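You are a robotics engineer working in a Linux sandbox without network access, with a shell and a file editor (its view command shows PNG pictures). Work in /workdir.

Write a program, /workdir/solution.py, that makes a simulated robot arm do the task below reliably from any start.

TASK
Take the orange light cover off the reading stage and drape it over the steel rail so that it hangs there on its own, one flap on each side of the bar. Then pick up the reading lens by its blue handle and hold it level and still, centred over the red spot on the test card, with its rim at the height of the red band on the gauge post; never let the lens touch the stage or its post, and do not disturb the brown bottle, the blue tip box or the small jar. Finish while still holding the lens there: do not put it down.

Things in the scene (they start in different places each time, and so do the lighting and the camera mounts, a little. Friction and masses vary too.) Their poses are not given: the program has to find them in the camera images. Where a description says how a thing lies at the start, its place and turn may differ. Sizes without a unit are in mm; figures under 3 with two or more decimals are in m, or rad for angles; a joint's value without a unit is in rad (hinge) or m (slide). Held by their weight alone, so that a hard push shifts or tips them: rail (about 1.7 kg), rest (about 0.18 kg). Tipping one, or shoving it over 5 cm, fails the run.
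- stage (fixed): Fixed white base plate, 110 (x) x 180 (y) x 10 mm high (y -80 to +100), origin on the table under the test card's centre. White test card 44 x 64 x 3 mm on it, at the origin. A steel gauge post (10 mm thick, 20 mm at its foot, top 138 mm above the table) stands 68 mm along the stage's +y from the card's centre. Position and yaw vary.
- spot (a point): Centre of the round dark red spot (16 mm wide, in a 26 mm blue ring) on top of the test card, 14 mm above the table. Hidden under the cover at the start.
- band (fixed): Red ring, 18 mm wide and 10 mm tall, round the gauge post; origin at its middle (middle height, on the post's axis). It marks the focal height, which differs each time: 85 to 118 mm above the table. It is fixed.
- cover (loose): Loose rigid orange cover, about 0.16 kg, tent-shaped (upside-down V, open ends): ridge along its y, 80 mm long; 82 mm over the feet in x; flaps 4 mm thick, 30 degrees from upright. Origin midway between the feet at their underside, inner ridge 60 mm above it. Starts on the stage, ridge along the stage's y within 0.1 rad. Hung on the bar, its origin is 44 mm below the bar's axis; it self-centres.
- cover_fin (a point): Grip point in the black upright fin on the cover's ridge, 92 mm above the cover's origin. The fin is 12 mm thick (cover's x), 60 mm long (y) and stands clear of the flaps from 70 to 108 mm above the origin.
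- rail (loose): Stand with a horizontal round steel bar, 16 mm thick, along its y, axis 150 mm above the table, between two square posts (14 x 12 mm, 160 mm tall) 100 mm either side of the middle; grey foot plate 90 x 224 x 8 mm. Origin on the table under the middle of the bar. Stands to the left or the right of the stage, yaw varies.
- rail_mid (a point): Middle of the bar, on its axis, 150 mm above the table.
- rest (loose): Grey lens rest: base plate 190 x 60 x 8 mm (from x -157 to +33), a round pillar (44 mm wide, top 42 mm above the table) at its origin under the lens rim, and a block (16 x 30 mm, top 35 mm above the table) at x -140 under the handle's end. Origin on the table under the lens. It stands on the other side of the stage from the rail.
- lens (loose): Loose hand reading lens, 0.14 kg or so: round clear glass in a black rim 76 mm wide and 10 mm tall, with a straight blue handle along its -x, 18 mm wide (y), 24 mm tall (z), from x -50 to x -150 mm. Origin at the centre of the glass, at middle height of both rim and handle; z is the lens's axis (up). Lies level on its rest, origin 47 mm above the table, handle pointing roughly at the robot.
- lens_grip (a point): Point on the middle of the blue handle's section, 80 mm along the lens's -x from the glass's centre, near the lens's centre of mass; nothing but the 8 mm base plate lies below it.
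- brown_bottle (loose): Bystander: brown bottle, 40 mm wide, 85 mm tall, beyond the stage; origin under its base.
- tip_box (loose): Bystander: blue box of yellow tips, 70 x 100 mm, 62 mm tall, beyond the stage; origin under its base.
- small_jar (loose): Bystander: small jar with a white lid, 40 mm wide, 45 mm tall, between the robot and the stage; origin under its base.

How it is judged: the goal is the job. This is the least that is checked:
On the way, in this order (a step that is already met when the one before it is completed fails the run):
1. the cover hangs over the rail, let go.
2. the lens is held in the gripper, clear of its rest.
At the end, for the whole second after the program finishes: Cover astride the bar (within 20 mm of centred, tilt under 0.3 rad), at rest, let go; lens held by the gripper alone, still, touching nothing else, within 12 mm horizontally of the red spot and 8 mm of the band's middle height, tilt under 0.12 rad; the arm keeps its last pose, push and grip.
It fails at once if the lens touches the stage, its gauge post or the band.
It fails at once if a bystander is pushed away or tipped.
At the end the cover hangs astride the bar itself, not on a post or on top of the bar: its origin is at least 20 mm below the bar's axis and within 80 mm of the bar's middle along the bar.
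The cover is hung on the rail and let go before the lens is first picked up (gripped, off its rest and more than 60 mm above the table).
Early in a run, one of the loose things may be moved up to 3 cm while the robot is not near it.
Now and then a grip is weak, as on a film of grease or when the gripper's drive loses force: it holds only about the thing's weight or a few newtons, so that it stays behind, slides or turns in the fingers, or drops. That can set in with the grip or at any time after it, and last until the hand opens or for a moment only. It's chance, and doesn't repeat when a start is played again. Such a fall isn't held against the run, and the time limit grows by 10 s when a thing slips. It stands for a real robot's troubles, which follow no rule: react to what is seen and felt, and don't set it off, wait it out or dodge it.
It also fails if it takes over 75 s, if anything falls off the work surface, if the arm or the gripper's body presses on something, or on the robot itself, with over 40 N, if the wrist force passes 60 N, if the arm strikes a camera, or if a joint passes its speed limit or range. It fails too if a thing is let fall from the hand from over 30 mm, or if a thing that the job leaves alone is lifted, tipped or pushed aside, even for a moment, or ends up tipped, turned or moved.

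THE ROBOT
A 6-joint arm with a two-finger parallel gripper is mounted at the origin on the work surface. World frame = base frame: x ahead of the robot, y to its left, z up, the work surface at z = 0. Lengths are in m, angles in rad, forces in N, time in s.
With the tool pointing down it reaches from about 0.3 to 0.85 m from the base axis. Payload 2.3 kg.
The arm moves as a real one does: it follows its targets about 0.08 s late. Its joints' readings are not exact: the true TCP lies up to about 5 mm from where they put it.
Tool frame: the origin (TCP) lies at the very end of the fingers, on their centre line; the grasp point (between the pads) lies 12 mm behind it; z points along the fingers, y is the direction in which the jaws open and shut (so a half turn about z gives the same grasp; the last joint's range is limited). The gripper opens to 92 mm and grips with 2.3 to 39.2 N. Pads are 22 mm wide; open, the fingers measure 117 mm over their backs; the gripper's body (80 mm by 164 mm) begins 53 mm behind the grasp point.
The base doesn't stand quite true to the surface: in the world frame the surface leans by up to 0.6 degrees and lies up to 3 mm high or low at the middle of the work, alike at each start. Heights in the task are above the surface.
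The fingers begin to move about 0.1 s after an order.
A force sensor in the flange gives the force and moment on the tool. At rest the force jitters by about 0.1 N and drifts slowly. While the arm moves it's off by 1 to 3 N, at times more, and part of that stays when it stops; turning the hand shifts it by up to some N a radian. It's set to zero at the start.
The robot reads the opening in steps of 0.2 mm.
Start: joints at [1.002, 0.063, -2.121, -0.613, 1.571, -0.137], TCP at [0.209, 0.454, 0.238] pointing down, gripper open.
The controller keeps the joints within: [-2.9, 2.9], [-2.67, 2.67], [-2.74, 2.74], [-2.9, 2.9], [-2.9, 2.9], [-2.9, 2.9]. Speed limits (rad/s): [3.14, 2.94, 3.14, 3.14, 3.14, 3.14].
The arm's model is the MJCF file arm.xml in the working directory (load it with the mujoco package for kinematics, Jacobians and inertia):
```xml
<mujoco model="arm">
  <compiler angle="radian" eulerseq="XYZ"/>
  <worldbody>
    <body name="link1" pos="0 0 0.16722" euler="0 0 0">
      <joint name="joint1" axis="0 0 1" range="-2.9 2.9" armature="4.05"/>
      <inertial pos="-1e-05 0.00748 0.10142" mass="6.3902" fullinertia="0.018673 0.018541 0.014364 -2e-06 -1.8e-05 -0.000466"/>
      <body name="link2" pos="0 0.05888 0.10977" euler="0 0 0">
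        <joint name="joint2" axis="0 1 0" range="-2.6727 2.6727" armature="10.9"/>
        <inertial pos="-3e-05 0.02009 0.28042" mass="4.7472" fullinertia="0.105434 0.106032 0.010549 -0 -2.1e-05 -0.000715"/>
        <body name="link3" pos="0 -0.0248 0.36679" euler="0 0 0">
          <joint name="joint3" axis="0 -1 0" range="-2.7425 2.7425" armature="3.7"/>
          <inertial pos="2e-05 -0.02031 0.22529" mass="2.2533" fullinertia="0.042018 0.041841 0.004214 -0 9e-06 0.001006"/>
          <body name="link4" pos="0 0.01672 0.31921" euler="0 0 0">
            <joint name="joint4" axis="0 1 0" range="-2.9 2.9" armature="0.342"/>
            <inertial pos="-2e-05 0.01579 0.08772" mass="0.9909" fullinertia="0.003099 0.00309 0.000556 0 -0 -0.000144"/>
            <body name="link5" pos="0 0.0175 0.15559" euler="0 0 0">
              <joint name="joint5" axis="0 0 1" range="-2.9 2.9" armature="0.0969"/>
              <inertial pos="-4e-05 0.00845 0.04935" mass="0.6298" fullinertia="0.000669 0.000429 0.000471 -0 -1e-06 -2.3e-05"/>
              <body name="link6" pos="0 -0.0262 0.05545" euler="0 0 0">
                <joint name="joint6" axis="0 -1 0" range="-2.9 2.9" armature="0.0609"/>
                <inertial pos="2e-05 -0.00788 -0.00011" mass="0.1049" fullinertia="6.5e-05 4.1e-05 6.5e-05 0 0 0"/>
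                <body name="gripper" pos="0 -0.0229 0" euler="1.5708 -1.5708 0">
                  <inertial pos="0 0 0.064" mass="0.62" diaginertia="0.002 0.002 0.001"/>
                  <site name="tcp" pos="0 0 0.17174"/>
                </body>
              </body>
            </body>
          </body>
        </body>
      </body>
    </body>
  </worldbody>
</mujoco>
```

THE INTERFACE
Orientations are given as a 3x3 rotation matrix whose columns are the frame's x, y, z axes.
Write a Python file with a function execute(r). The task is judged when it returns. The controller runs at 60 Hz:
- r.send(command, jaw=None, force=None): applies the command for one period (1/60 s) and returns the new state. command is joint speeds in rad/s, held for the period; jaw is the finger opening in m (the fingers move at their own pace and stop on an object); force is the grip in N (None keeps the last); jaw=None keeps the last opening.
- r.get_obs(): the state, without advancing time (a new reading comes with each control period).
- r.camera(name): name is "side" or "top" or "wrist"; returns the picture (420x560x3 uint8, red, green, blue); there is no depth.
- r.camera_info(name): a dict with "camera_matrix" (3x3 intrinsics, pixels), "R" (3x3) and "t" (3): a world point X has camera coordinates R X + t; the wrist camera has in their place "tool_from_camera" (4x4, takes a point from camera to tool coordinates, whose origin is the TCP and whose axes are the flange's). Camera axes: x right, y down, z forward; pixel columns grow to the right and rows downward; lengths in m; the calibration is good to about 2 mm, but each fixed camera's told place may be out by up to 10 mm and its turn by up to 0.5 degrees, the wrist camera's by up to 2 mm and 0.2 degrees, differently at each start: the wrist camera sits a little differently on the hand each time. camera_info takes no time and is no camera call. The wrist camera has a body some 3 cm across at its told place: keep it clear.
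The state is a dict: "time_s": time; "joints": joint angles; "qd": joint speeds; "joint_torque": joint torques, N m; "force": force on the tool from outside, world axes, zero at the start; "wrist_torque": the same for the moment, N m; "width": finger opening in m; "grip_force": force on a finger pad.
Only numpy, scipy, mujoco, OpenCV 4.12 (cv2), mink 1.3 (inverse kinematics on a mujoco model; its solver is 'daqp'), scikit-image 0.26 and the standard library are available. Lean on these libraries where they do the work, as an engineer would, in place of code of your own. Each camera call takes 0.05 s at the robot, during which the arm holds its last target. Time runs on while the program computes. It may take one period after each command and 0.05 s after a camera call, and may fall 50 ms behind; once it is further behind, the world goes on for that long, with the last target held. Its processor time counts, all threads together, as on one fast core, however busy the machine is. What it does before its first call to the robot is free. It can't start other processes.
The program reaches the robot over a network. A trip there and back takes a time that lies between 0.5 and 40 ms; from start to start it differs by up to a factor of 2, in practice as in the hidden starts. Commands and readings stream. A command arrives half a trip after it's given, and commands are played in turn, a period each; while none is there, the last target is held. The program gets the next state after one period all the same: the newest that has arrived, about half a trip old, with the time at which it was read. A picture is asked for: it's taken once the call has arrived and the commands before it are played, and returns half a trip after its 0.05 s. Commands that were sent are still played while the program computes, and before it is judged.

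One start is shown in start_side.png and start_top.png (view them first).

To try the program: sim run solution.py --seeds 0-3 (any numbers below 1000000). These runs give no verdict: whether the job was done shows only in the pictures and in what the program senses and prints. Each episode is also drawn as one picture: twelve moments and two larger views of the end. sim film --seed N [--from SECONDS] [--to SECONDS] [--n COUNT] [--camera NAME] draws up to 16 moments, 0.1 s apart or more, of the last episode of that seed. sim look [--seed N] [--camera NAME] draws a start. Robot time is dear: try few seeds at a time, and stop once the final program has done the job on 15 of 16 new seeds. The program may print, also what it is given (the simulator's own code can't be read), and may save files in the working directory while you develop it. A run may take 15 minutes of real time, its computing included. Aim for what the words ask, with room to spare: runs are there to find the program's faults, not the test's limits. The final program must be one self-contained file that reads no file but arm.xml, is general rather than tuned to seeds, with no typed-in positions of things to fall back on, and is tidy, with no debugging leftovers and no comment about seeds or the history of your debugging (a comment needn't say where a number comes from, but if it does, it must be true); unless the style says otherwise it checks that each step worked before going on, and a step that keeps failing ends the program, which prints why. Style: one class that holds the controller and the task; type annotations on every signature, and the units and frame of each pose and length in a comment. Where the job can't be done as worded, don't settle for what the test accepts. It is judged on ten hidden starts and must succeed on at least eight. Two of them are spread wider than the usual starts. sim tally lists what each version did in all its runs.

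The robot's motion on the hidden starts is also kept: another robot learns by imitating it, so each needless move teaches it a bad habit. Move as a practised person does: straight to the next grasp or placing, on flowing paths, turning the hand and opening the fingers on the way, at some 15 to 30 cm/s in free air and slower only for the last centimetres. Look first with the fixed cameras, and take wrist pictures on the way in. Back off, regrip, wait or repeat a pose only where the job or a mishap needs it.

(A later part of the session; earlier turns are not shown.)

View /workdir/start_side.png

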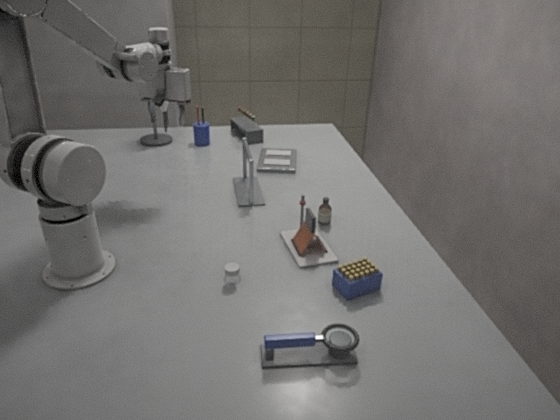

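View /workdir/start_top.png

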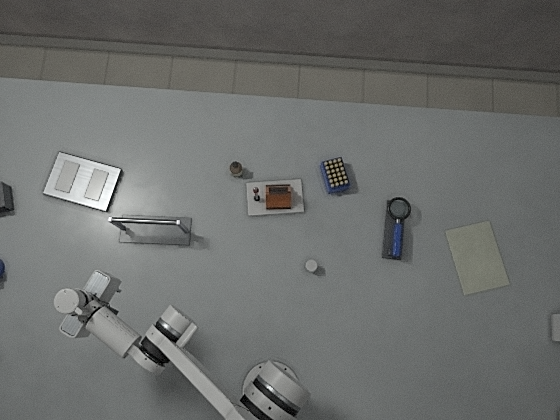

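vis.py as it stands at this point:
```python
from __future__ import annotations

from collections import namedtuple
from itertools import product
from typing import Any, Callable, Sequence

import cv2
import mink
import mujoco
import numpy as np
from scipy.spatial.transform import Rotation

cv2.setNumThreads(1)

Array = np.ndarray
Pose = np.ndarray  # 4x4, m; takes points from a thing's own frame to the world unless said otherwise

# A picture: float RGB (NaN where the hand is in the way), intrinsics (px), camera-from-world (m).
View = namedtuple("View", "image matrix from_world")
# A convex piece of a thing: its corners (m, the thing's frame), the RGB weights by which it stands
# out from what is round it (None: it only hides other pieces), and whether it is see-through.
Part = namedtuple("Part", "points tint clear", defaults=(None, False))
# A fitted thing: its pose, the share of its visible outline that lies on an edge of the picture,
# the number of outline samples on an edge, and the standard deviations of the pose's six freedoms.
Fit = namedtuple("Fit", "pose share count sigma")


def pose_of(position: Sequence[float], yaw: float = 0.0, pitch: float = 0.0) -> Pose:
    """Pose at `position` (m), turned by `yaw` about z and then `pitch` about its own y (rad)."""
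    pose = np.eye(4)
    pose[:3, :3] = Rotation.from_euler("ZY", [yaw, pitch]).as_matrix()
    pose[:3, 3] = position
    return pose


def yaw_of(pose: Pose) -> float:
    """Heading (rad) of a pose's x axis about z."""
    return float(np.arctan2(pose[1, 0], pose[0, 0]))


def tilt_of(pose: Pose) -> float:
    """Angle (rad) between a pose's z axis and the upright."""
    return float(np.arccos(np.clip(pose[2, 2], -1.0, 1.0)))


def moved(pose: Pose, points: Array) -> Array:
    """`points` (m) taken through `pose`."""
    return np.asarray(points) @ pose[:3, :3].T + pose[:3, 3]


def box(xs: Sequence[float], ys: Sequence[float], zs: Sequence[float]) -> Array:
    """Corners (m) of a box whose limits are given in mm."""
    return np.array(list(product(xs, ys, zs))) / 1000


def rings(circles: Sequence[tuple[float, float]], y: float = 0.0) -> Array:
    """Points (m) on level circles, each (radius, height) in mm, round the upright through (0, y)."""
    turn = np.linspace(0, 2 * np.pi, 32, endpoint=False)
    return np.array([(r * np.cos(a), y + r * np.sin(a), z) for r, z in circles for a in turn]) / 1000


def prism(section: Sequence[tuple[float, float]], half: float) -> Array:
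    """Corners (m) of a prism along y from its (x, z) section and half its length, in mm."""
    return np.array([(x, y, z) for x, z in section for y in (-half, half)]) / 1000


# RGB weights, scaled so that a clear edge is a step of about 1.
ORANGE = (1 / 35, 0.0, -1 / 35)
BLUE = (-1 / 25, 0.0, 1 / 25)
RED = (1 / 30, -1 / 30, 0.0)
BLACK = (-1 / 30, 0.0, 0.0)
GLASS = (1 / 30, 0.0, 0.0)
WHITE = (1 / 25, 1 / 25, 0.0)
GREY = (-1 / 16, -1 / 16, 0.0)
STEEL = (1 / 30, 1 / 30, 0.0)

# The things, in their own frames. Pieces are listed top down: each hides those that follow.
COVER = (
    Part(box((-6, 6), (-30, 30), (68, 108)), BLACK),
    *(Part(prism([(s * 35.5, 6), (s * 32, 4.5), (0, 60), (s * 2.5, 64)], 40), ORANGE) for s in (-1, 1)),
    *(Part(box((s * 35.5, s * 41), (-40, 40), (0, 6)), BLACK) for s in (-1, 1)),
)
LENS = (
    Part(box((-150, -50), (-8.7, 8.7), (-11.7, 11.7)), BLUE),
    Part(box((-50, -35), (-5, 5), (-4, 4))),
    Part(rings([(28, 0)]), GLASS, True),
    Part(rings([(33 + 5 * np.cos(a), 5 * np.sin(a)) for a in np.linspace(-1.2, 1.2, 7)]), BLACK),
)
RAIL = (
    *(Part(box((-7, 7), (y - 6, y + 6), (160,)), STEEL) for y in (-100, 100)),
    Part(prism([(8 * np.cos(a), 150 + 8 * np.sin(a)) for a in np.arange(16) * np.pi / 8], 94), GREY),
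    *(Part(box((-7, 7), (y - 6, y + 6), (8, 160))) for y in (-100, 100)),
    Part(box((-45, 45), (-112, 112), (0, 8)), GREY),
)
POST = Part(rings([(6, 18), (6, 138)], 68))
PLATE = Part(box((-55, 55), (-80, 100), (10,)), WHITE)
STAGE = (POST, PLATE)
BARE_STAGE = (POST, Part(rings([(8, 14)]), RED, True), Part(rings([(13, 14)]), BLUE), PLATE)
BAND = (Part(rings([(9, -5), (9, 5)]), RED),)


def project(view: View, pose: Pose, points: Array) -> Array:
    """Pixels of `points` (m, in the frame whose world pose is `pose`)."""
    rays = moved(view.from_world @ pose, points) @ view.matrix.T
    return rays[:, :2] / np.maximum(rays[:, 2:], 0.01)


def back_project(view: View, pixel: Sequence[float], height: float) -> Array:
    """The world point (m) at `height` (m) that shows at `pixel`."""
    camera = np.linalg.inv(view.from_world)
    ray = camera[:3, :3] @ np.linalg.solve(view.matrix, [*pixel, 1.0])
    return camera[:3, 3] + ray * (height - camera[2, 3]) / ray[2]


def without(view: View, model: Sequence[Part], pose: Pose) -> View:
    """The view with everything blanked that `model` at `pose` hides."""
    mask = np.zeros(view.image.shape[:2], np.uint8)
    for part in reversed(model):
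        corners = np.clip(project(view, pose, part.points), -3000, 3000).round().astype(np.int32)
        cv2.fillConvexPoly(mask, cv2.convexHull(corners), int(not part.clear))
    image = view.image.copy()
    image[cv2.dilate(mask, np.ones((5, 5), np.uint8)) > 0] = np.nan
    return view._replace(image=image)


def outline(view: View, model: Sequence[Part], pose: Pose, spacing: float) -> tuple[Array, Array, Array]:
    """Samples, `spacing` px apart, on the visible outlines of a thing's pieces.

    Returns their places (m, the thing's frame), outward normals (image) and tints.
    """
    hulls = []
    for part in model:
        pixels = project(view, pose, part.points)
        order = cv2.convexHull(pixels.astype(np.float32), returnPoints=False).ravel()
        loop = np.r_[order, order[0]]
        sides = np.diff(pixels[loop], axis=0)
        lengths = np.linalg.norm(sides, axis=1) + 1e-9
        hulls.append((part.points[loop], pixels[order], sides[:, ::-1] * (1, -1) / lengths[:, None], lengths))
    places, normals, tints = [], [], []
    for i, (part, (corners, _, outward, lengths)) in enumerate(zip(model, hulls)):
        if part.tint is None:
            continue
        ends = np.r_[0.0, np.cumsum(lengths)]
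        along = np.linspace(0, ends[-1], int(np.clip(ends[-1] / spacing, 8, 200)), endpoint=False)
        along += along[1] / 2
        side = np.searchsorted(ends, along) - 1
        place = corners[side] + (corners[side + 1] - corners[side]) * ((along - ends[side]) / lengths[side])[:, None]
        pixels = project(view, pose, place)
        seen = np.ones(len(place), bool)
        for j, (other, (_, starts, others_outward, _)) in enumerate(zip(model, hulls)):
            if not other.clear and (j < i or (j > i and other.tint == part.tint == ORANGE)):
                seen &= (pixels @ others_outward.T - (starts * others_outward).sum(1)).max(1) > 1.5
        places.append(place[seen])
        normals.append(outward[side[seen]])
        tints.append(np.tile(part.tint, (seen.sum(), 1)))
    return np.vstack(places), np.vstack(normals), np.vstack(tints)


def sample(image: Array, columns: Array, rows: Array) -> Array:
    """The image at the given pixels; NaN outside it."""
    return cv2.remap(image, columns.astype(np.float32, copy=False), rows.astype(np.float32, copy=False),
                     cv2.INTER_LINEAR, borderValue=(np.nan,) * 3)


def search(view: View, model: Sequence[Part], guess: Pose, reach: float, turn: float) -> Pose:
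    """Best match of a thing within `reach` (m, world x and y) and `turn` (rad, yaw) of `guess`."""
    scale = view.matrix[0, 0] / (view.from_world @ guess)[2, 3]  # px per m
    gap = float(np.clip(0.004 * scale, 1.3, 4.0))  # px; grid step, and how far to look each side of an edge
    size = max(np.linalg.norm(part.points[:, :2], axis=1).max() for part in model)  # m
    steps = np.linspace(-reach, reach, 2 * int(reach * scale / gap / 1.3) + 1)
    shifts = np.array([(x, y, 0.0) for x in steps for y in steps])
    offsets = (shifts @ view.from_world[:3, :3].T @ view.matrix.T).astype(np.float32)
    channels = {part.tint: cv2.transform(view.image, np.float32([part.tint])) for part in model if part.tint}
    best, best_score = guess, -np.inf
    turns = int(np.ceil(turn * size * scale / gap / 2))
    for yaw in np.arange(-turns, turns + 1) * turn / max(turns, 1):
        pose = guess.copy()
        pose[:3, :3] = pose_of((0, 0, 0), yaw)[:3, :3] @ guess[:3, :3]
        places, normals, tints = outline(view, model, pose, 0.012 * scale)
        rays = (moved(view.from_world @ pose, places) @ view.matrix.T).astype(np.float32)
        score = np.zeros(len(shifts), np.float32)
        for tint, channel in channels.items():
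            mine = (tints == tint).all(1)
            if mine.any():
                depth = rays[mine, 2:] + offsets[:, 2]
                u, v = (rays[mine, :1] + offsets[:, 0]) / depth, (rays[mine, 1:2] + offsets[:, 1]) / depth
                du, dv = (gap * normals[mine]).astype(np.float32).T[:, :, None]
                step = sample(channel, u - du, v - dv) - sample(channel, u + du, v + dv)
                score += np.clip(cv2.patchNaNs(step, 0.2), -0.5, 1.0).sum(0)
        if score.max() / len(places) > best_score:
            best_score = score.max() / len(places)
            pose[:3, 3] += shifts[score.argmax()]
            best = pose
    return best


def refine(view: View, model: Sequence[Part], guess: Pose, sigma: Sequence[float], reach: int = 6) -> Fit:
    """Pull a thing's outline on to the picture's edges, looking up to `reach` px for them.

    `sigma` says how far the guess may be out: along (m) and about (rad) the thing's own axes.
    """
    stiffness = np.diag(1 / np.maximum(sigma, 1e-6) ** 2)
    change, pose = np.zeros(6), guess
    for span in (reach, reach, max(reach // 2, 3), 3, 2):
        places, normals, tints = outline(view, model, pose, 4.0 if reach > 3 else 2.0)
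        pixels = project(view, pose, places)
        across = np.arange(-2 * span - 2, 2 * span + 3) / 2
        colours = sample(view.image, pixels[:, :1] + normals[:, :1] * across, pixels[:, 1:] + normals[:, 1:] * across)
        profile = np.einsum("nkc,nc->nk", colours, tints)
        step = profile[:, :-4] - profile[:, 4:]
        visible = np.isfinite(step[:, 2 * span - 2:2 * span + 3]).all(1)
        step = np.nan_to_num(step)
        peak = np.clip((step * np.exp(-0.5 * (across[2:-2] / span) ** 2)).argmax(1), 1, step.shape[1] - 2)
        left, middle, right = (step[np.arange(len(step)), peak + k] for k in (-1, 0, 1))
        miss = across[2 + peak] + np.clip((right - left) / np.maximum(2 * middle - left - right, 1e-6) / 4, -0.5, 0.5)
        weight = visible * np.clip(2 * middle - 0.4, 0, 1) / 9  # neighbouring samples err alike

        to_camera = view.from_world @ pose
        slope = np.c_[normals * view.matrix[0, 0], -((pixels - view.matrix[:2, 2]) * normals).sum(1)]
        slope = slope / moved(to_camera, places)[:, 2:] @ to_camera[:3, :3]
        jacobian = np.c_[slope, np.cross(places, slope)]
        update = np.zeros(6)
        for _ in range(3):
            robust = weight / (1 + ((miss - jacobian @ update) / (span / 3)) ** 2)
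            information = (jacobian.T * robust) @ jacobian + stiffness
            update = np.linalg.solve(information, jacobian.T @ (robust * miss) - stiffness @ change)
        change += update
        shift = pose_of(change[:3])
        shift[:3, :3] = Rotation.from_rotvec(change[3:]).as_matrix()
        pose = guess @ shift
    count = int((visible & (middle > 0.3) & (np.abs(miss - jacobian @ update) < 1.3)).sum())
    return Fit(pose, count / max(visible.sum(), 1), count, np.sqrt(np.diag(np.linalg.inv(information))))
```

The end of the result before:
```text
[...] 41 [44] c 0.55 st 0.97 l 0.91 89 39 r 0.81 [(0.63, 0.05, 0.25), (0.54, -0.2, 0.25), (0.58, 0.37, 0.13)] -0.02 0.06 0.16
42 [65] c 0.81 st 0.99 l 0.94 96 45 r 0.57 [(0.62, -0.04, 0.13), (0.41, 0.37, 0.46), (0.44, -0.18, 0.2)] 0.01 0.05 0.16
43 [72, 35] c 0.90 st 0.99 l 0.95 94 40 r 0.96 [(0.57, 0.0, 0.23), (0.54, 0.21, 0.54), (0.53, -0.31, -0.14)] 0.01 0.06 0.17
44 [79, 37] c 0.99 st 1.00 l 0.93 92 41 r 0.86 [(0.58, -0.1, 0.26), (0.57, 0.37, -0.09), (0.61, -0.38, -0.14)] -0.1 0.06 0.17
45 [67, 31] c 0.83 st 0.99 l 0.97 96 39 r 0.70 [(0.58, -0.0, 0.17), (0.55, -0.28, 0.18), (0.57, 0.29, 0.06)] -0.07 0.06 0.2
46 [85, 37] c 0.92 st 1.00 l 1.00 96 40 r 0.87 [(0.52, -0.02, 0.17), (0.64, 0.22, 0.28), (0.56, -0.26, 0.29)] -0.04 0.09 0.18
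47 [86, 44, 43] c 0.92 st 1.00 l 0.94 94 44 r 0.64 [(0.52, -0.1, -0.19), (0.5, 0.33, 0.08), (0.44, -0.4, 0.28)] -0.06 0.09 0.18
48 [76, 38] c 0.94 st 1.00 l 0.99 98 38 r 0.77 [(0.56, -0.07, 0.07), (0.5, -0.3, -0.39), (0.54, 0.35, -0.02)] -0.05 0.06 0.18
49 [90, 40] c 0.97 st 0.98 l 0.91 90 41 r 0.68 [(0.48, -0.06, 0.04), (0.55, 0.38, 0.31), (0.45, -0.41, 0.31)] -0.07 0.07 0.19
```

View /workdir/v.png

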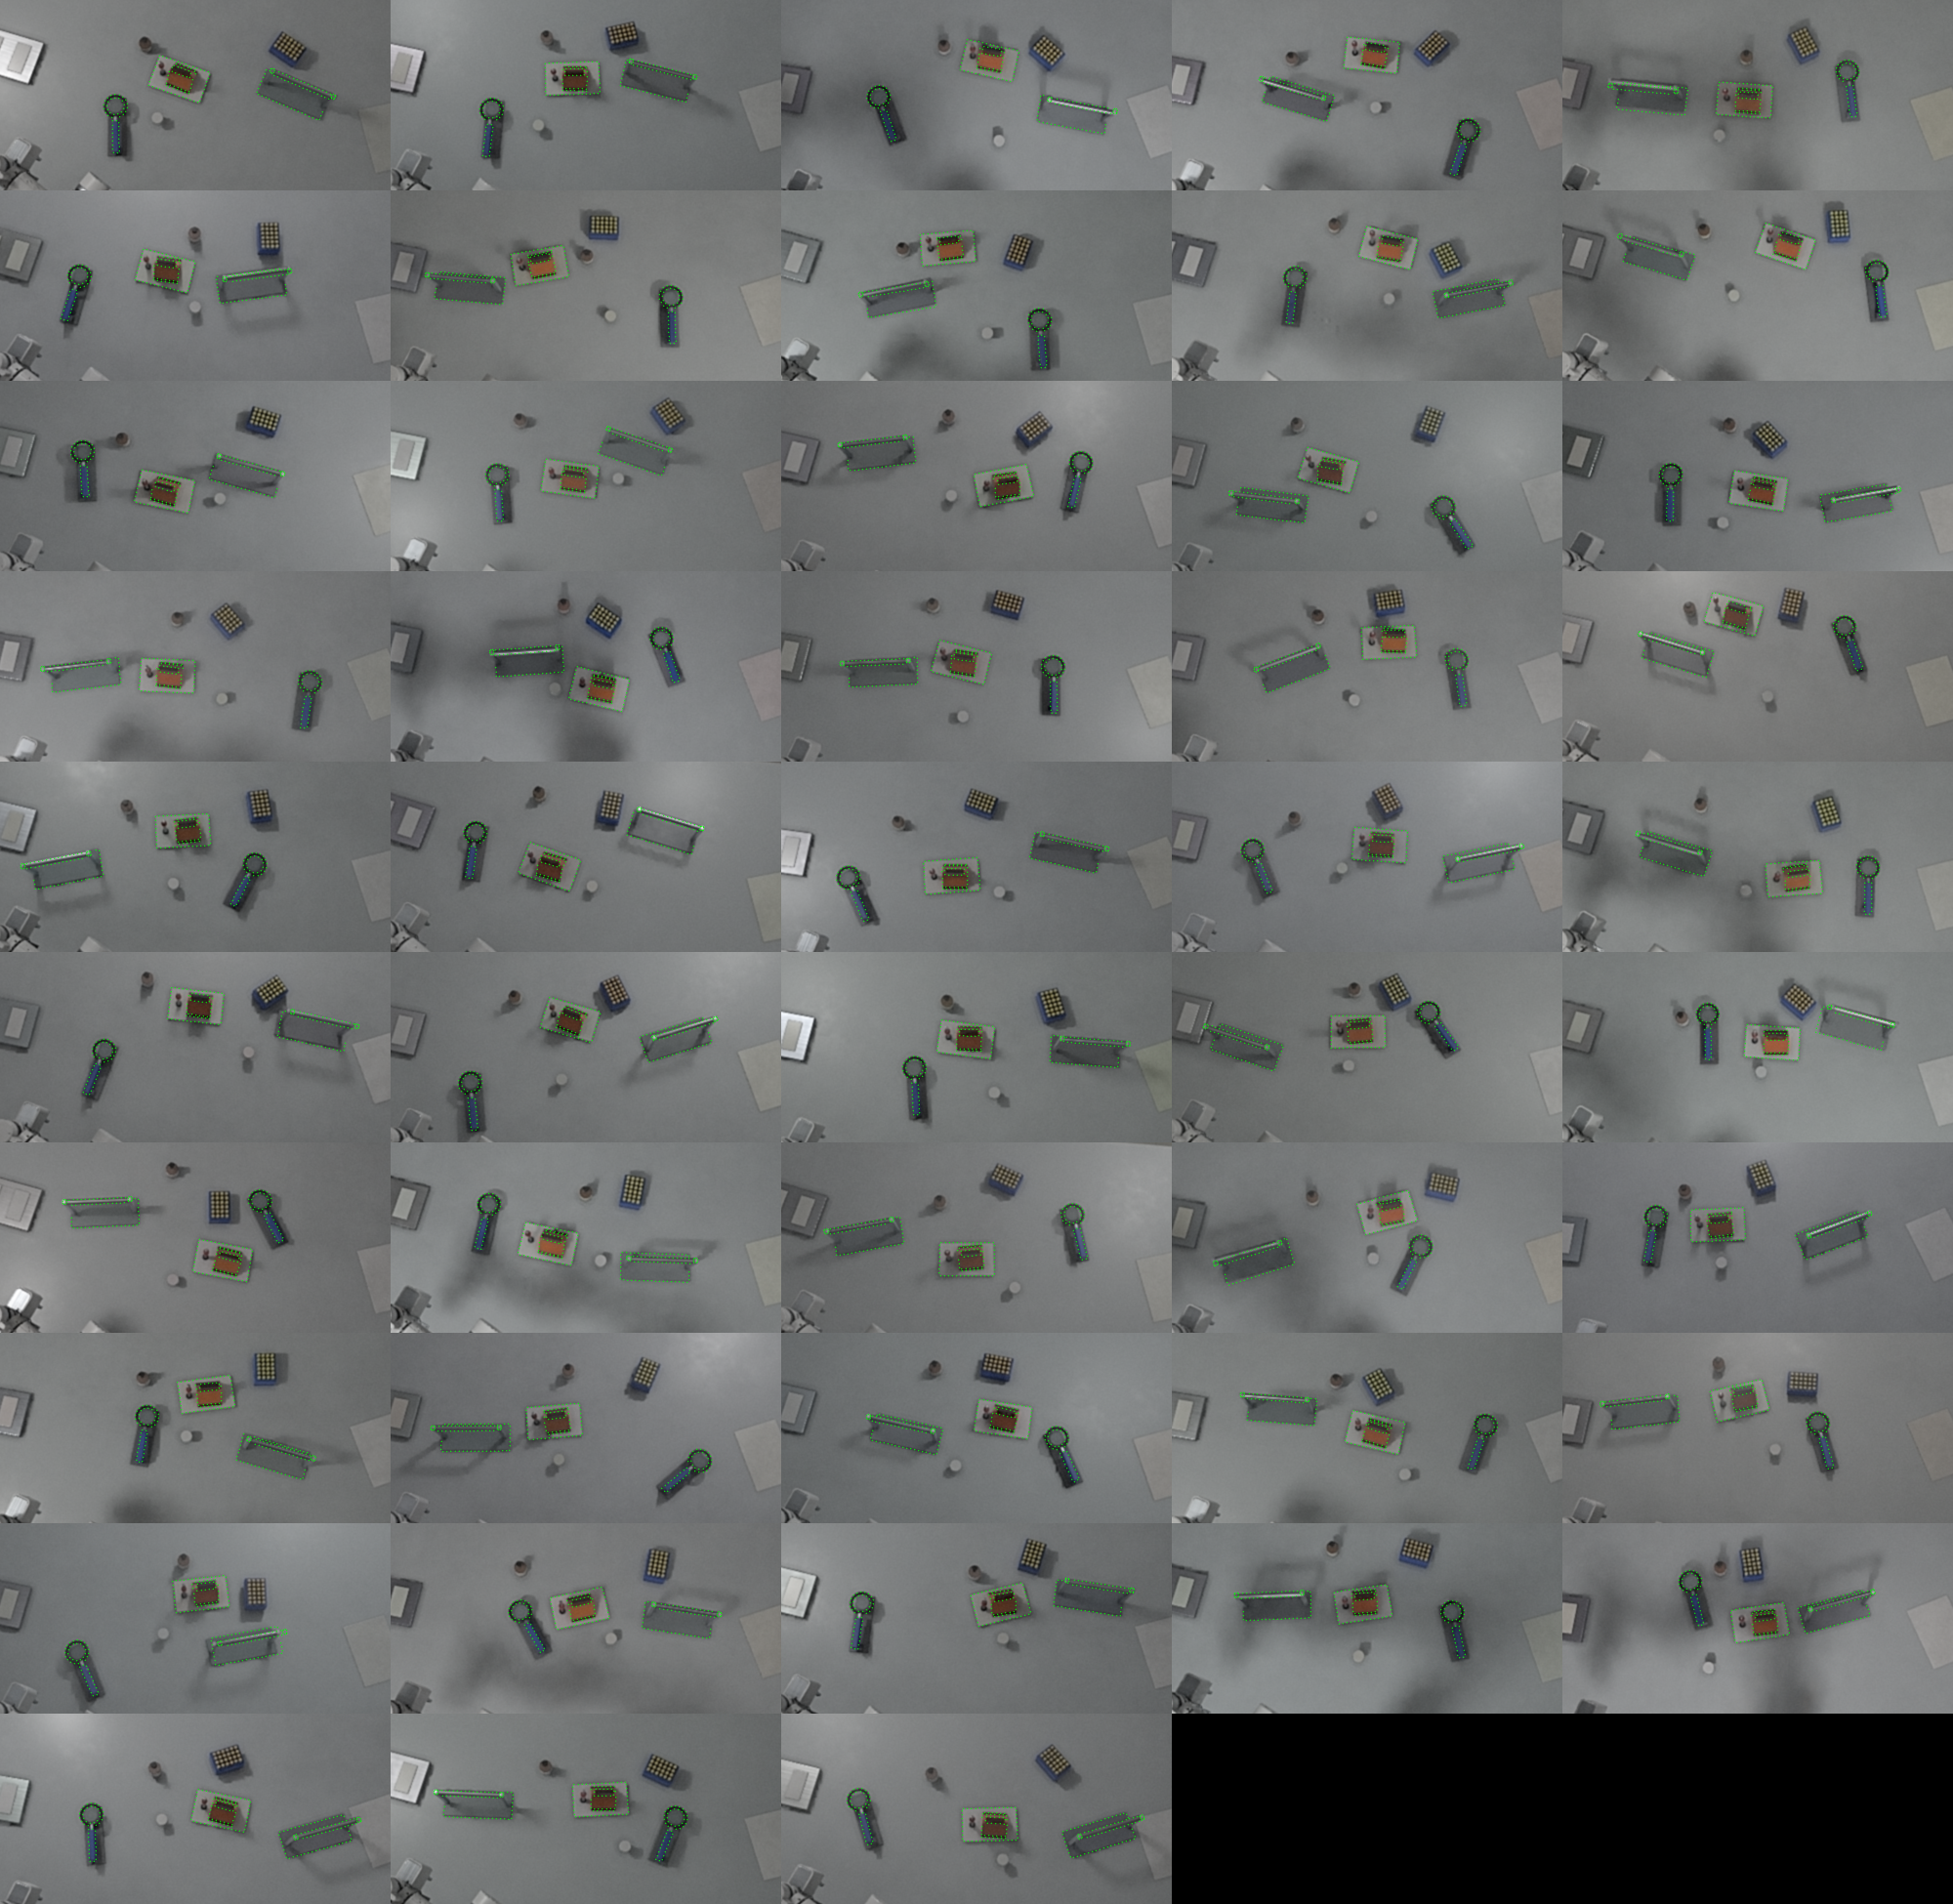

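```bash
cd /workdir; python - <<'E'
s=open('vis.py').read()
s='''"""Hang the light cover on the rail, then hold the reading lens over the spot at the band's height.

Things are found by fitting outlines of their known shapes to pictures: roughly with the top camera,
exactly with the wrist camera on the way in. The hand moves by overlapping smooth strokes, so that
what is seen on the way bends the path without stopping it.

Units are m, rad, N and s unless a comment says mm or px. The world frame is the robot's base frame.
The hand frame is the tool frame turned over about its x: origin at the TCP, z up when the fingers
point down, x towards the wrist camera's side, jaws along y.
"""
'''+s
s=s.replace('''def search(view: View, model: Sequence[Part], guess: Pose, reach: float, turn: float) -> Pose:
    """Best match of a thing within `reach` (m, world x and y) and `turn` (rad, yaw) of `guess`."""''','''def search(view: View, model: Sequence[Part], guess: Pose, reach: float, turn: float, rise: float = 0.0) -> Pose:
    """Best match of a thing within `reach` (m, world x and y), `turn` (rad, yaw) and `rise` (m, z) of `guess`."""''')
s=s.replace('''    steps = np.linspace(-reach, reach, 2 * int(reach * scale / gap / 1.3) + 1)
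    shifts = np.array([(x, y, 0.0) for x in steps for y in steps])
''','''    steps = [np.linspace(-far, far, 2 * int(np.ceil(far * scale / gap / 1.3)) + 1) for far in (reach, reach, rise)]
    shifts = np.stack(np.meshgrid(*steps), -1).reshape(-1, 3)
''')
s=s.replace('''BAND = (Part(rings([(9, -5), (9, 5)]), RED),)
''','''BAND = (Part(rings([(5, 5), (5, 25)])), Part(rings([(9, -5), (9, 5)]), RED))
RAIL_FOOT = (*(Part(part.points) for part in RAIL[:-1]), RAIL[-1])  # from afar the shiny bar misleads
''')
s=s.replace("Part(box((-150, -50), (-8.7, 8.7), (-11.7, 11.7)), BLUE)","Part(np.vstack([box((-150, -50), (-7, 7), (-10, 10)), box((-148, -52), (-9, 9), (-10, 10)),\n                    box((-148, -52), (-7, 7), (-12, 12))]), BLUE)")
s+='''

def blobs(view: View, tint: Sequence[float], height: float) -> list[Pose]:
    """World poses of the patches of a colour in reach, taken to lie at `height` (m); x is the long way."""
    mask = np.nan_to_num(cv2.transform(view.image, np.float32([tint]))) > 0.6
    _, labels, stats, centres = cv2.connectedComponentsWithStats(mask.astype(np.uint8))
    poses = []
    for label in np.argsort(-stats[1:, cv2.CC_STAT_AREA]) + 1:
        place = back_project(view, centres[label], height)
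        if stats[label, cv2.CC_STAT_AREA] > 40 and place[0] > 0.15 and 0.25 < np.hypot(*place[:2]) < 0.9:
            axis = np.linalg.eigh(np.cov(np.nonzero(labels == label)[::-1]))[1][:, 1]
            along = back_project(view, centres[label] + axis, height) - place
            poses.append(pose_of(place, np.arctan2(along[1], along[0])))
    return poses[:4]


def stroke(change: Array, speed: float) -> Array:
    """Steps, one a period, that change (x, y, z, yaw, pitch) (m, rad) smoothly at up to `speed` (m/s)."""
    length = max(np.linalg.norm(change[:3]), np.abs(change[3:]).max() * speed / TURN_SPEED)
    ramp = float(np.clip(np.sqrt(length / ACCELERATION), 0.12, speed / ACCELERATION + 0.15))
    shape = np.convolve(np.ones(int(max(length / speed, ramp) / PERIOD) + 1), np.hanning(int(ramp / PERIOD) + 2))
    return np.outer(shape / shape.sum(), change)


def overlaid(first: Array, second: Array, delay: int) -> Array:
    """Two runs of steps added up, the second beginning `delay` periods after the first."""
    total = np.zeros((max(len(first), delay + len(second)), 5))
    total[:len(first)] = first
    total[delay:delay + len(second)] += second
    return total


class Reader:
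    """The arm's controller and the task."""

    def __init__(self, robot: Any) -> None:
        self.model = mujoco.MjModel.from_xml_path("arm.xml")
        self.sensed = mink.Configuration(self.model)
        self.ordered = mink.Configuration(self.model)
        self.tcp_task = mink.FrameTask("tcp", "site", position_cost=1.0, orientation_cost=0.3)
        self.limits = [mink.ConfigurationLimit(self.model, min_distance_from_limits=0.05),
                       mink.VelocityLimit(self.model, {f"joint{i}": 2.2 for i in range(1, 7)})]
        self.robot = robot
        self.state = robot.get_obs()
        self.ordered.update(self.state["joints"])
        self.target = self.numbers(self.hand())  # the hand now: world x, y, z (m), yaw, pitch (rad)
        self.plan = np.zeros((0, 5))  # changes of the target still to come, one a period
        self.jaw = OPENING  # m
        self.held: Pose | None = None  # the held thing, in the hand frame
        self.held_width = 0.0  # m, between the jaws
        self.stage = self.cover = self.rail = self.lens = np.eye(4)  # world poses, set by survey()
        self.top_error = np.zeros(3)  # m, world; to be added to what the top camera tells
        self.band_heights: list[tuple[float, float]] = []  # m above the stage's origin, and weight

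    # ---- motion ----

    def hand(self, joints: Array | None = None) -> Pose:
        """World pose of the hand frame at `joints` (rad), by default the ones last read."""
        self.sensed.update(self.state["joints"] if joints is None else joints)
        return self.sensed.get_transform_frame_to_world("tcp", "site").as_matrix() @ FLIP

    @staticmethod
    def numbers(hand: Pose) -> Array:
        """World x, y, z (m), yaw and pitch (rad) of a hand pose."""
        return np.r_[hand[:3, 3], yaw_of(hand), -np.arcsin(hand[2, 0])]

    def tick(self) -> None:
        """Play one period of the plan."""
        if len(self.plan):
            self.target, self.plan = self.target + self.plan[0], self.plan[1:]
        self.tcp_task.set_target(mink.SE3.from_matrix(pose_of(self.target[:3], *self.target[3:]) @ FLIP))
        speeds = mink.solve_ik(self.ordered, [self.tcp_task], PERIOD, "daqp", damping=1e-6, limits=self.limits)
        self.ordered.integrate_inplace(speeds, PERIOD)
        self.state = self.robot.send(speeds, jaw=self.jaw, force=GRIP_FORCE)

    def lost(self) -> bool:
        """Whether the jaws have closed on the place where the held thing was."""
        return self.held is not None and self.state["width"] < self.held_width - 0.004

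    def follow(self, left: float = 0.0) -> None:
        """Play the plan until no more than `left` (m) of its path remains, or the held thing is lost."""
        while np.linalg.norm(self.plan[:, :3], axis=1).sum() > left and not self.lost():
            self.tick()

    def settle(self) -> None:
        """Play the plan out and let the arm catch up."""
        self.follow()
        for _ in range(30):
            self.tick()
            if np.abs(self.state["qd"]).max() < 0.02:
                return

    def brake(self) -> None:
        """Replace the plan by a smooth stop."""
        self.plan = np.outer(np.linspace(1, 0, 12), self.plan[0]) if len(self.plan) else self.plan

    def obstacles(self) -> Array:
        """The tall things, as columns: world x, y, top and radius (m)."""
        columns = [(*moved(self.stage, (0, POST_Y, 0.138)), 0.009)]
        columns += [(*moved(self.rail, (0, y, 0.160)), 0.010) for y in np.linspace(-0.1, 0.1, 9)]
        if self.held is None and self.cover[2, 3] > 0.08:
            columns += [(*moved(self.cover, (0, y, 0.108)), 0.007) for y in (-0.025, 0.0, 0.025)]
        return np.array(columns)

    def clearance(self, path: Array, load: Sequence[Part] = ()) -> Array:
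        """Gap (m) from the hand and its load to the tall things at each (x, y, z, yaw, ...) of `path`."""
        corners = [box((-40, 40), (-82, 82), (65,)), box((-11, 11), (-42, 42), (0,))]
        corners += [moved(self.held, part.points) for part in load]
        columns = self.obstacles()
        dx, dy = (columns[:, None, :2] - path[:, :2]).transpose(2, 0, 1)
        cos, sin = np.cos(path[:, 3]), np.sin(path[:, 3])
        local = np.stack([cos * dx + sin * dy, cos * dy - sin * dx], -1)
        gaps = []
        for points in corners:
            low, high = points.min(0), points.max(0)
            beside = np.linalg.norm(local - np.clip(local, low[:2], high[:2]), axis=-1) - columns[:, 3:]
            gaps.append(np.maximum(beside, path[:, 2] + low[2] - columns[:, 2:3]).min(0))
        return np.min(gaps, axis=0)

    def travel(self, goal: Pose, load: Sequence[Part] = (), leave: float = 0.0, enter: float = 0.0,
               speed: float = SPEED) -> None:
        """Add a move of the hand to `goal` (world) to the plan: up, across and down, blended as far as is safe.

        The first `leave` (m) up and the last `enter` (m) down are straight.
        """
        start, end = self.target + self.plan.sum(0), self.numbers(goal)
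        across = (end - start) * (1, 1, 0, 1, 1)
        hanging = max([0.0] + [-moved(self.held, part.points)[:, 2].min() for part in load])  # m below the TCP
        margin = min(0.02, self.clearance(np.array([self.target, start, end]), load).min() - 0.004)

        def safe(path: Array, ending: bool) -> bool:
            from_start, from_end = (np.linalg.norm(path[:, :2] - at[:2], axis=1) + 0.05 * np.abs(path[:, 3] - at[3])
                                    for at in (start, end))
            bad = (path[:, 2] - hanging < CLUTTER_TOP) & (from_start > 0.015) & (from_end > 0.015)
            if leave:
                bad |= (path[:, 2] < start[2] + leave) & (from_start > 0.004) & (from_start < 0.04)
            if enter and ending:
                bad |= (path[:, 2] < end[2] + enter) & (from_end > 0.004) & (from_end < 0.06)
            return not bad.any() and self.clearance(path, load).min() >= margin

        def earliest(plan: Array, steps: Array, first: int, ending: bool) -> tuple[Array, int]:
            for delay in range(first, len(plan), 2):
                if safe(self.target + np.cumsum(overlaid(plan, steps, delay), 0), ending):
                    return overlaid(plan, steps, delay), delay
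            return overlaid(plan, steps, len(plan)), len(plan)

        line = start + np.outer(np.linspace(0, 1, 60), across)
        line[:, 2] = max(start[2] + leave * 1.3, end[2])
        while line[0, 2] < 0.35 and not safe(line, False):
            line[:, 2] += 0.005
        height = line[0, 2]
        if height > max(start[2], end[2]) + 0.001 and not leave:
            height += 0.005
        plan = overlaid(self.plan, stroke(UP * (height - start[2]), SPEED), 0)
        plan, begun = earliest(plan, stroke(across, SPEED), 0, False)
        down = stroke(UP * (end[2] - height), speed)
        self.plan, _ = earliest(plan, down, max(begun, len(plan) - len(down)), True)

    # ---- seeing ----

    def picture(self, name: str) -> View:
        """Take a picture, balanced so that the table is mid grey."""
        before = self.state
        image = cv2.GaussianBlur(self.robot.camera(name).astype(np.float32), (0, 0), 0.7)
        after = self.state = self.robot.get_obs()
        image *= 128 / np.median(image[100:300:5, ::5], axis=(0, 1))
        info = self.robot.camera_info(name)
        if name != "wrist":
            from_world = np.eye(4)
            from_world[:3] = np.c_[info["R"], info["t"]]
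            return View(image, info["camera_matrix"], from_world @ pose_of(-self.top_error))
        joints = CubicHermiteSpline(*([state[key] for state in (before, after)] for key in ("time_s", "joints", "qd")))
        self.hand_seen = self.hand(joints(after["time_s"] - EXPOSURE))
        image[GRIPPER_ROW:] = np.nan
        view = View(image, info["camera_matrix"], np.linalg.inv(self.hand_seen @ FLIP @ info["tool_from_camera"]))
        half = 500 * after["width"]  # mm
        fingers = [Part(box((-11, 11), (side * half, side * (half + 13)), (0, 65))) for side in (-1, 1)]
        return without(view, fingers, self.hand_seen)

    @staticmethod
    def find(view: View, model: Sequence[Part], guess: Pose, reach: float, turn: float, rise: float) -> Fit:
        """Fit a level thing within `reach` (m) and `turn` (rad) of `guess`, whose height is good to `rise` (m)."""
        return refine(view, model, search(view, model, guess, reach, turn), (0.01, 0.01, rise, 0, 0, 0.1), 4)

    def find_lens(self, view: View, height: float) -> Fit:
        """Look for the lens, lying level at `height` (m), anywhere in the top camera's picture."""
        guesses = [blob @ pose_of((0, 0, 0), turn) @ pose_of((0.1, 0, 0))
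                   for blob in blobs(view, BLUE, height) for turn in (0, np.pi)]
        return max((self.find(view, LENS, guess, 0.012, 0.1, 0) for guess in guesses),
                   key=lambda fit: fit.count, default=NOTHING)

    def survey(self) -> str:
        """Find everything with the top camera."""
        view = self.picture("top")
        stage = max((self.find(view, STAGE, pose_of((*blob[:2, 3], 0)), 0.045, 0.9, 0)
                     for blob in blobs(view, ORANGE, 0.04)), key=lambda fit: fit.count, default=NOTHING)
        lens = self.find_lens(view, LENS_REST)
        if stage.share < 0.7 or lens.share < 0.6:
            return "the stage or the lens is not to be seen"
        self.stage, self.lens = stage.pose, lens.pose
        self.cover = self.find(view, COVER, self.stage @ pose_of((0, 0, 0.01)), 0.035, 0.1, 0).pose
        beside = 0.37 * np.sign(self.stage[1, 3] - self.lens[1, 3])
        rail = self.find(view, RAIL_FOOT, pose_of(self.stage[:3, 3] + (0, beside, 0)), 0.27, 0.8, 0)
        self.rail = rail.pose
        note("survey", stage, lens, rail)
        return "" if rail.share > 0.5 else "the rail is not to be seen"

    def see_stage(self, view: View, model: Sequence[Part], reach: float) -> bool:
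        """Update the stage, known to `reach` (m), and the band's height from a wrist picture."""
        fit = refine(view, model, search(view, model, self.stage, reach, 0.05), (0.01, 0.01, 0.006, 0.008, 0.008, 0.1), 4)
        note("stage", fit)
        if fit.share < 0.6 or fit.count < 40:
            return False
        self.stage = pose_of(fit.pose[:3, 3], yaw_of(fit.pose))
        guess = search(view, BAND, fit.pose @ pose_of((0, POST_Y, 0.1)), 0, 0, 0.025)
        band = refine(view, BAND, guess, (0.0007, 0.0007, 0.02, 0, 0, 0), 3)
        note("band", band, band.pose[2, 3] - self.stage[2, 3])
        if band.share > 0.6 and band.count > 10:
            self.band_heights.append((band.pose[2, 3] - self.stage[2, 3], band.sigma[2] ** -2))
        return True

    def see_held(self, view: View, model: Sequence[Part]) -> Fit:
        """The held thing in a wrist picture, its pose in the hand frame."""
        sigma = (0.004, 0.004, 0.006, *((0.15, 0.01) if model is COVER else (0.01, 0.15)), 0.02)
        fit = refine(view, model, self.hand_seen @ self.held, sigma)
        fit = fit._replace(pose=np.linalg.inv(self.hand_seen) @ fit.pose)
        note("held", fit)
        return fit

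    # ---- the task; each step returns what went wrong, or "" ----

    def grip(self, width: float, grasp: Pose) -> str:
        """Close on a thing `width` (m) wide, the hand being at `grasp` in the thing's frame."""
        self.follow(0.002)
        self.jaw = 0.0
        for _ in range(90):
            was = self.state["width"]
            self.tick()
            if self.state["width"] < width + 0.01 and was - self.state["width"] < 0.0001 and self.state["grip_force"] > 1:
                break
        note("grip", self.state["width"], self.state["grip_force"])
        if abs(self.state["width"] - width) > 0.003:
            return "the jaws did not close on it"
        self.held, self.held_width = np.linalg.inv(grasp), width
        return ""

    def release(self) -> None:
        """Open the jaws until they are clear of what they held."""
        self.held, self.jaw = None, OPENING
        for _ in range(60):
            self.tick()
            if self.state["width"] > 0.03:
                return

    def hang_cover(self) -> str:
        """Take the cover by its fin and hang it on the bar."""
        self.travel(pose_of((0, 0, 0.1)) @ self.cover @ COVER_GRASP)
        self.follow(0.07)
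        view = self.picture("wrist")
        rough = self.stage[:3, 3]
        if self.see_stage(view, STAGE, 0.035):
            error = self.stage[:3, 3] - rough
            self.top_error += error
            self.cover, self.rail, self.lens = (pose_of(error) @ pose for pose in (self.cover, self.rail, self.lens))
        fit = self.find(view, COVER, self.cover, 0.04, 0.25, 0.002)
        note("cover", fit)
        if fit.share < 0.5:
            return "the cover is not where it was seen"
        self.cover = fit.pose
        self.travel(self.cover @ COVER_GRASP, enter=0.035, speed=NEAR_SPEED)
        if trouble := self.grip(0.012, COVER_GRASP):
            return trouble

        self.travel(pose_of((0, 0, 0.075)) @ self.rail @ HUNG @ COVER_GRASP, COVER, leave=0.015)
        self.follow(0.04)
        if self.lost():
            return "the cover slipped"
        view = self.picture("wrist")
        self.held = self.see_held(view, COVER).pose
        fit = self.find(without(view, COVER, self.hand_seen @ self.held), RAIL, self.rail, 0.045, 0.2, 0.001)
        note("rail", fit)
        self.rail = fit.pose
        self.travel(self.rail @ HUNG @ pose_of((0, 0, 0.002)) @ np.linalg.inv(self.held), enter=0.05, speed=NEAR_SPEED)
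        self.settle()
        self.release()
        self.cover = self.rail @ HUNG
        view = self.picture("wrist")
        fit = refine(view, COVER, self.cover, (0.005, 0.005, 0.005, 0.05, 0.2, 0.05))
        note("hung", fit._replace(pose=np.linalg.inv(self.cover) @ fit.pose))
        return ""

    def reading_pose(self, yaw: float) -> Pose:
        """World pose for the lens, heading `yaw` (rad): over the spot at the band's height."""
        heights, weights = np.transpose(self.band_heights or [(0.118, 1.0)])
        return pose_of(self.stage[:3, 3] + (0, 0, np.average(heights, weights=weights)), yaw)

    def hold_lens(self) -> str:
        """Take the lens by its handle and hold it over the spot."""
        self.travel(pose_of((0, 0, 0.09)) @ self.lens @ LENS_GRASP, leave=0.035)
        self.follow(0.06)
        fit = self.find(self.picture("wrist"), LENS, self.lens, 0.045, 0.25, 0.005)
        note("lens", fit)
        if fit.share < 0.5:
            return "the lens is not where it was seen"
        self.lens = fit.pose
        self.travel(self.lens @ LENS_GRASP, enter=0.035, speed=NEAR_SPEED)
        if trouble := self.grip(0.018, LENS_GRASP):
            return trouble

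        yaws = yaw_of(self.stage) + np.linspace(-0.7, 0.7, 29)
        gaps = self.clearance(np.array([self.numbers(self.reading_pose(yaw) @ LENS_GRASP) for yaw in yaws]))
        yaw = yaws[np.argmax(np.minimum(gaps, 0.035) - 0.005 * np.abs(yaws - yaw_of(self.lens)))]
        self.travel(pose_of((0, 0, 0.035)) @ self.reading_pose(yaw) @ LENS_GRASP, LENS, leave=0.02)
        self.follow(0.04)
        for k in range(3):
            if self.lost():
                return "the lens slipped"
            view = self.picture("wrist")
            self.held = self.see_held(view, LENS).pose
            self.see_stage(without(view, LENS, self.hand_seen @ self.held), BARE_STAGE, 0.01)
            goal = self.reading_pose(yaw) @ np.linalg.inv(self.held)
            note("err", (goal - self.hand_seen)[:3, 3])
            if k == 0:
                self.travel(goal, LENS, speed=NEAR_SPEED)
            self.settle()
        return ""

    def run(self) -> None:
        """Do the steps in turn."""
        for step in (self.survey, self.hang_cover, self.hold_lens):
            if trouble := step():
                print(f"Stopped: {trouble}.")
                return


def note(*a): pass


def execute(r: Any) -> None:
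    """Do the task with the robot `r`."""
    Reader(r).run()
'''
s=s.replace('''RAIL_FOOT = (*(Part(part.points) for part in RAIL[:-1]), RAIL[-1])  # from afar the shiny bar misleads
''','''RAIL_FOOT = (*(Part(part.points) for part in RAIL[:-1]), RAIL[-1])  # from afar the shiny bar misleads
NOTHING = Fit(np.eye(4), 0.0, 0, np.zeros(6))

POST_Y = 0.068  # m, stage frame
LENS_REST = 0.047  # m, height of the lens on its rest
CLUTTER_TOP = 0.105  # m, world; nothing but the post and the rail reaches this height
HUNG = pose_of((0, 0, 0.106))  # the hanging cover in the rail's frame
COVER_GRASP = pose_of((0, 0, 0.080), np.pi / 2)  # the hand in the cover's frame
LENS_GRASP = pose_of((-0.080, 0, -0.012))  # the hand in the lens's frame
FLIP = np.diag([1.0, -1.0, -1.0, 1.0])  # between hand frame and tool frame
UP = np.array([0.0, 0.0, 1.0, 0.0, 0.0])

PERIOD = 1 / 60  # s
EXPOSURE = 0.05  # s from the taking of a picture to the first state after it
GRIPPER_ROW = 305  # px; below this row the wrist camera sees only the gripper
SPEED, NEAR_SPEED = 0.28, 0.16  # m/s, in free air and on the way down to a thing
TURN_SPEED = 1.2  # rad/s
ACCELERATION = 0.8  # m/s^2, mean
OPENING = 0.056  # m
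GRIP_FORCE = 30.0  # N
''')
s=s.replace("from scipy.spatial","from scipy.interpolate import CubicHermiteSpline\nfrom scipy.spatial")
open('solution.py','w').write(s)
E
cat > mk.py <<'E'
# builds try.py = solution.py + a recorder (development only)
import sys
s=open('solution.py').read()+'''

import pickle, os, time as _t
_LOG=[];_REC={'st':[],'pics':[]}
def _f(a):
    if isinstance(a,Fit):
        e=Rotation.from_matrix(a.pose[:3,:3]).as_euler('ZYX')
        return '[%.1f %.1f %.1f | %.3f %.3f %.3f | %.2f n%d sz%.1f]'%(*a.pose[:3,3]*1000,*e,a.share,a.count,a.sigma[2]*1000)
    return str(np.round(a,4)) if isinstance(a,(float,np.ndarray)) else str(a)
def note(*a): print('%.2f'%_R.get_obs()['time_s'],*map(_f,a))
class _W:
    def __init__(s,r): s.r=r
    def get_obs(s): return s.r.get_obs()
    def camera_info(s,n): return s.r.camera_info(n)
    def camera(s,n):
        a=s.r.get_obs();im=s.r.camera(n);_REC['pics'].append((n,a,im,s.r.get_obs(),s.r.camera_info(n)));return im
    def send(s,c,jaw=None,force=None):
        INJECT
        o=s.r.send(c,jaw=jaw,force=force);_REC['st'].append((o,jaw));return o
_ex=execute
def execute(r):
    global _R
    _R=_W(r)
    try: _ex(_R)
    finally:
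        note('end')
        for _ in range(1): _R.camera('side');_R.camera('wrist')
        n=int(_t.time_ns()%10**12) ; k=len([f for f in os.listdir('d') if f.startswith('run')])
        pickle.dump(_REC,open(f'd/run{k}.pkl','wb'));print('saved',k)
'''.replace('INJECT',open(sys.argv[1]).read() if len(sys.argv)>1 else 'pass')
open('try.py','w').write(s)
E
python mk.py; sim run try.py --seeds 0
```

```text
seed 0: ran (16.22 s, 0.18 s of it while the program computed)
  peaks (forces smoothed over 0.04 s; joint_speed as a share of its limit): {'wrist_N': 8.85, 'joint_speed': 0.39}
  printed:
    0.25 survey [600.0 -54.1 -0.0 | -0.292 0.000 -0.000 | 0.95 n41 sz0.0] [493.0 406.7 47.0 | 0.071 -0.000 0.000 | 0.90 n44 sz0.0] [518.3 -349.7 -0.0 | 0.148 -0.000 -0.000 | 0.96 n43 sz0.0]
    2.75 stage [603.3 -54.1 -0.0 | -0.293 -0.000 -0.000 | 1.00 n102 sz2.2]
    2.75 band [622.9 10.8 90.6 | -0.293 -0.000 -0.000 | 0.96 n23 sz8.3] 0.0906
    2.75 cover [606.6 -55.5 9.7 | -0.302 -0.000 -0.000 | 0.91 n99 sz1.8]
    4.15 grip 0.0119 29.9827
    5.77 held [0.0 -1.2 -81.7 | -1.569 0.004 -0.017 | 0.86 n126 sz1.6]
    5.77 rail [531.6 -362.3 -0.0 | 0.199 0.000 0.000 | 0.77 n27 sz1.0]
    7.00 hung [-0.8 -0.8 1.4 | -0.006 0.012 -0.019 | 0.83 n142 sz1.7]
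    10.13 lens [490.9 410.1 46.8 | 0.078 -0.000 0.000 | 0.90 n140 sz2.2]
    11.42 grip 0.0179 29.9949
    13.62 held [78.2 -1.5 9.5 | 0.001 -0.025 0.000 | 0.90 n225 sz0.4]
    13.62 stage [602.3 -54.5 0.1 | -0.294 -0.000 0.000 | 1.00 n117 sz1.5]
    13.62 band [621.9 10.6 100.1 | -0.294 -0.000 0.000 | 0.69 n9 sz4.8] 0.1001
    13.62 err [ 0.0064 -0.0235 -0.0617]
    14.45 held [78.2 -1.5 9.5 | 0.001 -0.030 0.001 | 0.90 n226 sz0.4]
    14.45 stage [602.3 -54.6 0.4 | -0.294 -0.001 0.001 | 1.00 n166 sz0.6]
    14.45 band [621.5 10.7 92.9 | -0.294 -0.001 0.001 | 0.80 n53 sz1.4] 0.0925
    14.45 err [-0.0029  0.0005 -0.003 ]
    14.72 held [78.2 -1.5 9.4 | 0.000 -0.031 0.002 | 0.91 n230 sz0.4]
    14.72 stage [602.3 -54.6 0.4 | -0.295 -0.001 0.001 | 1.00 n169 sz0.6]
    14.72 band [621.4 10.7 92.9 | -0.295 -0.001 0.001 | 0.80 n56 sz1.3] 0.0924
    14.72 err [-0.0014  0.0001  0.0013]
    14.73 end
    saved 0
seed 0 drawn, picture: /workdir/pics/film_4_0.png
1 run
```

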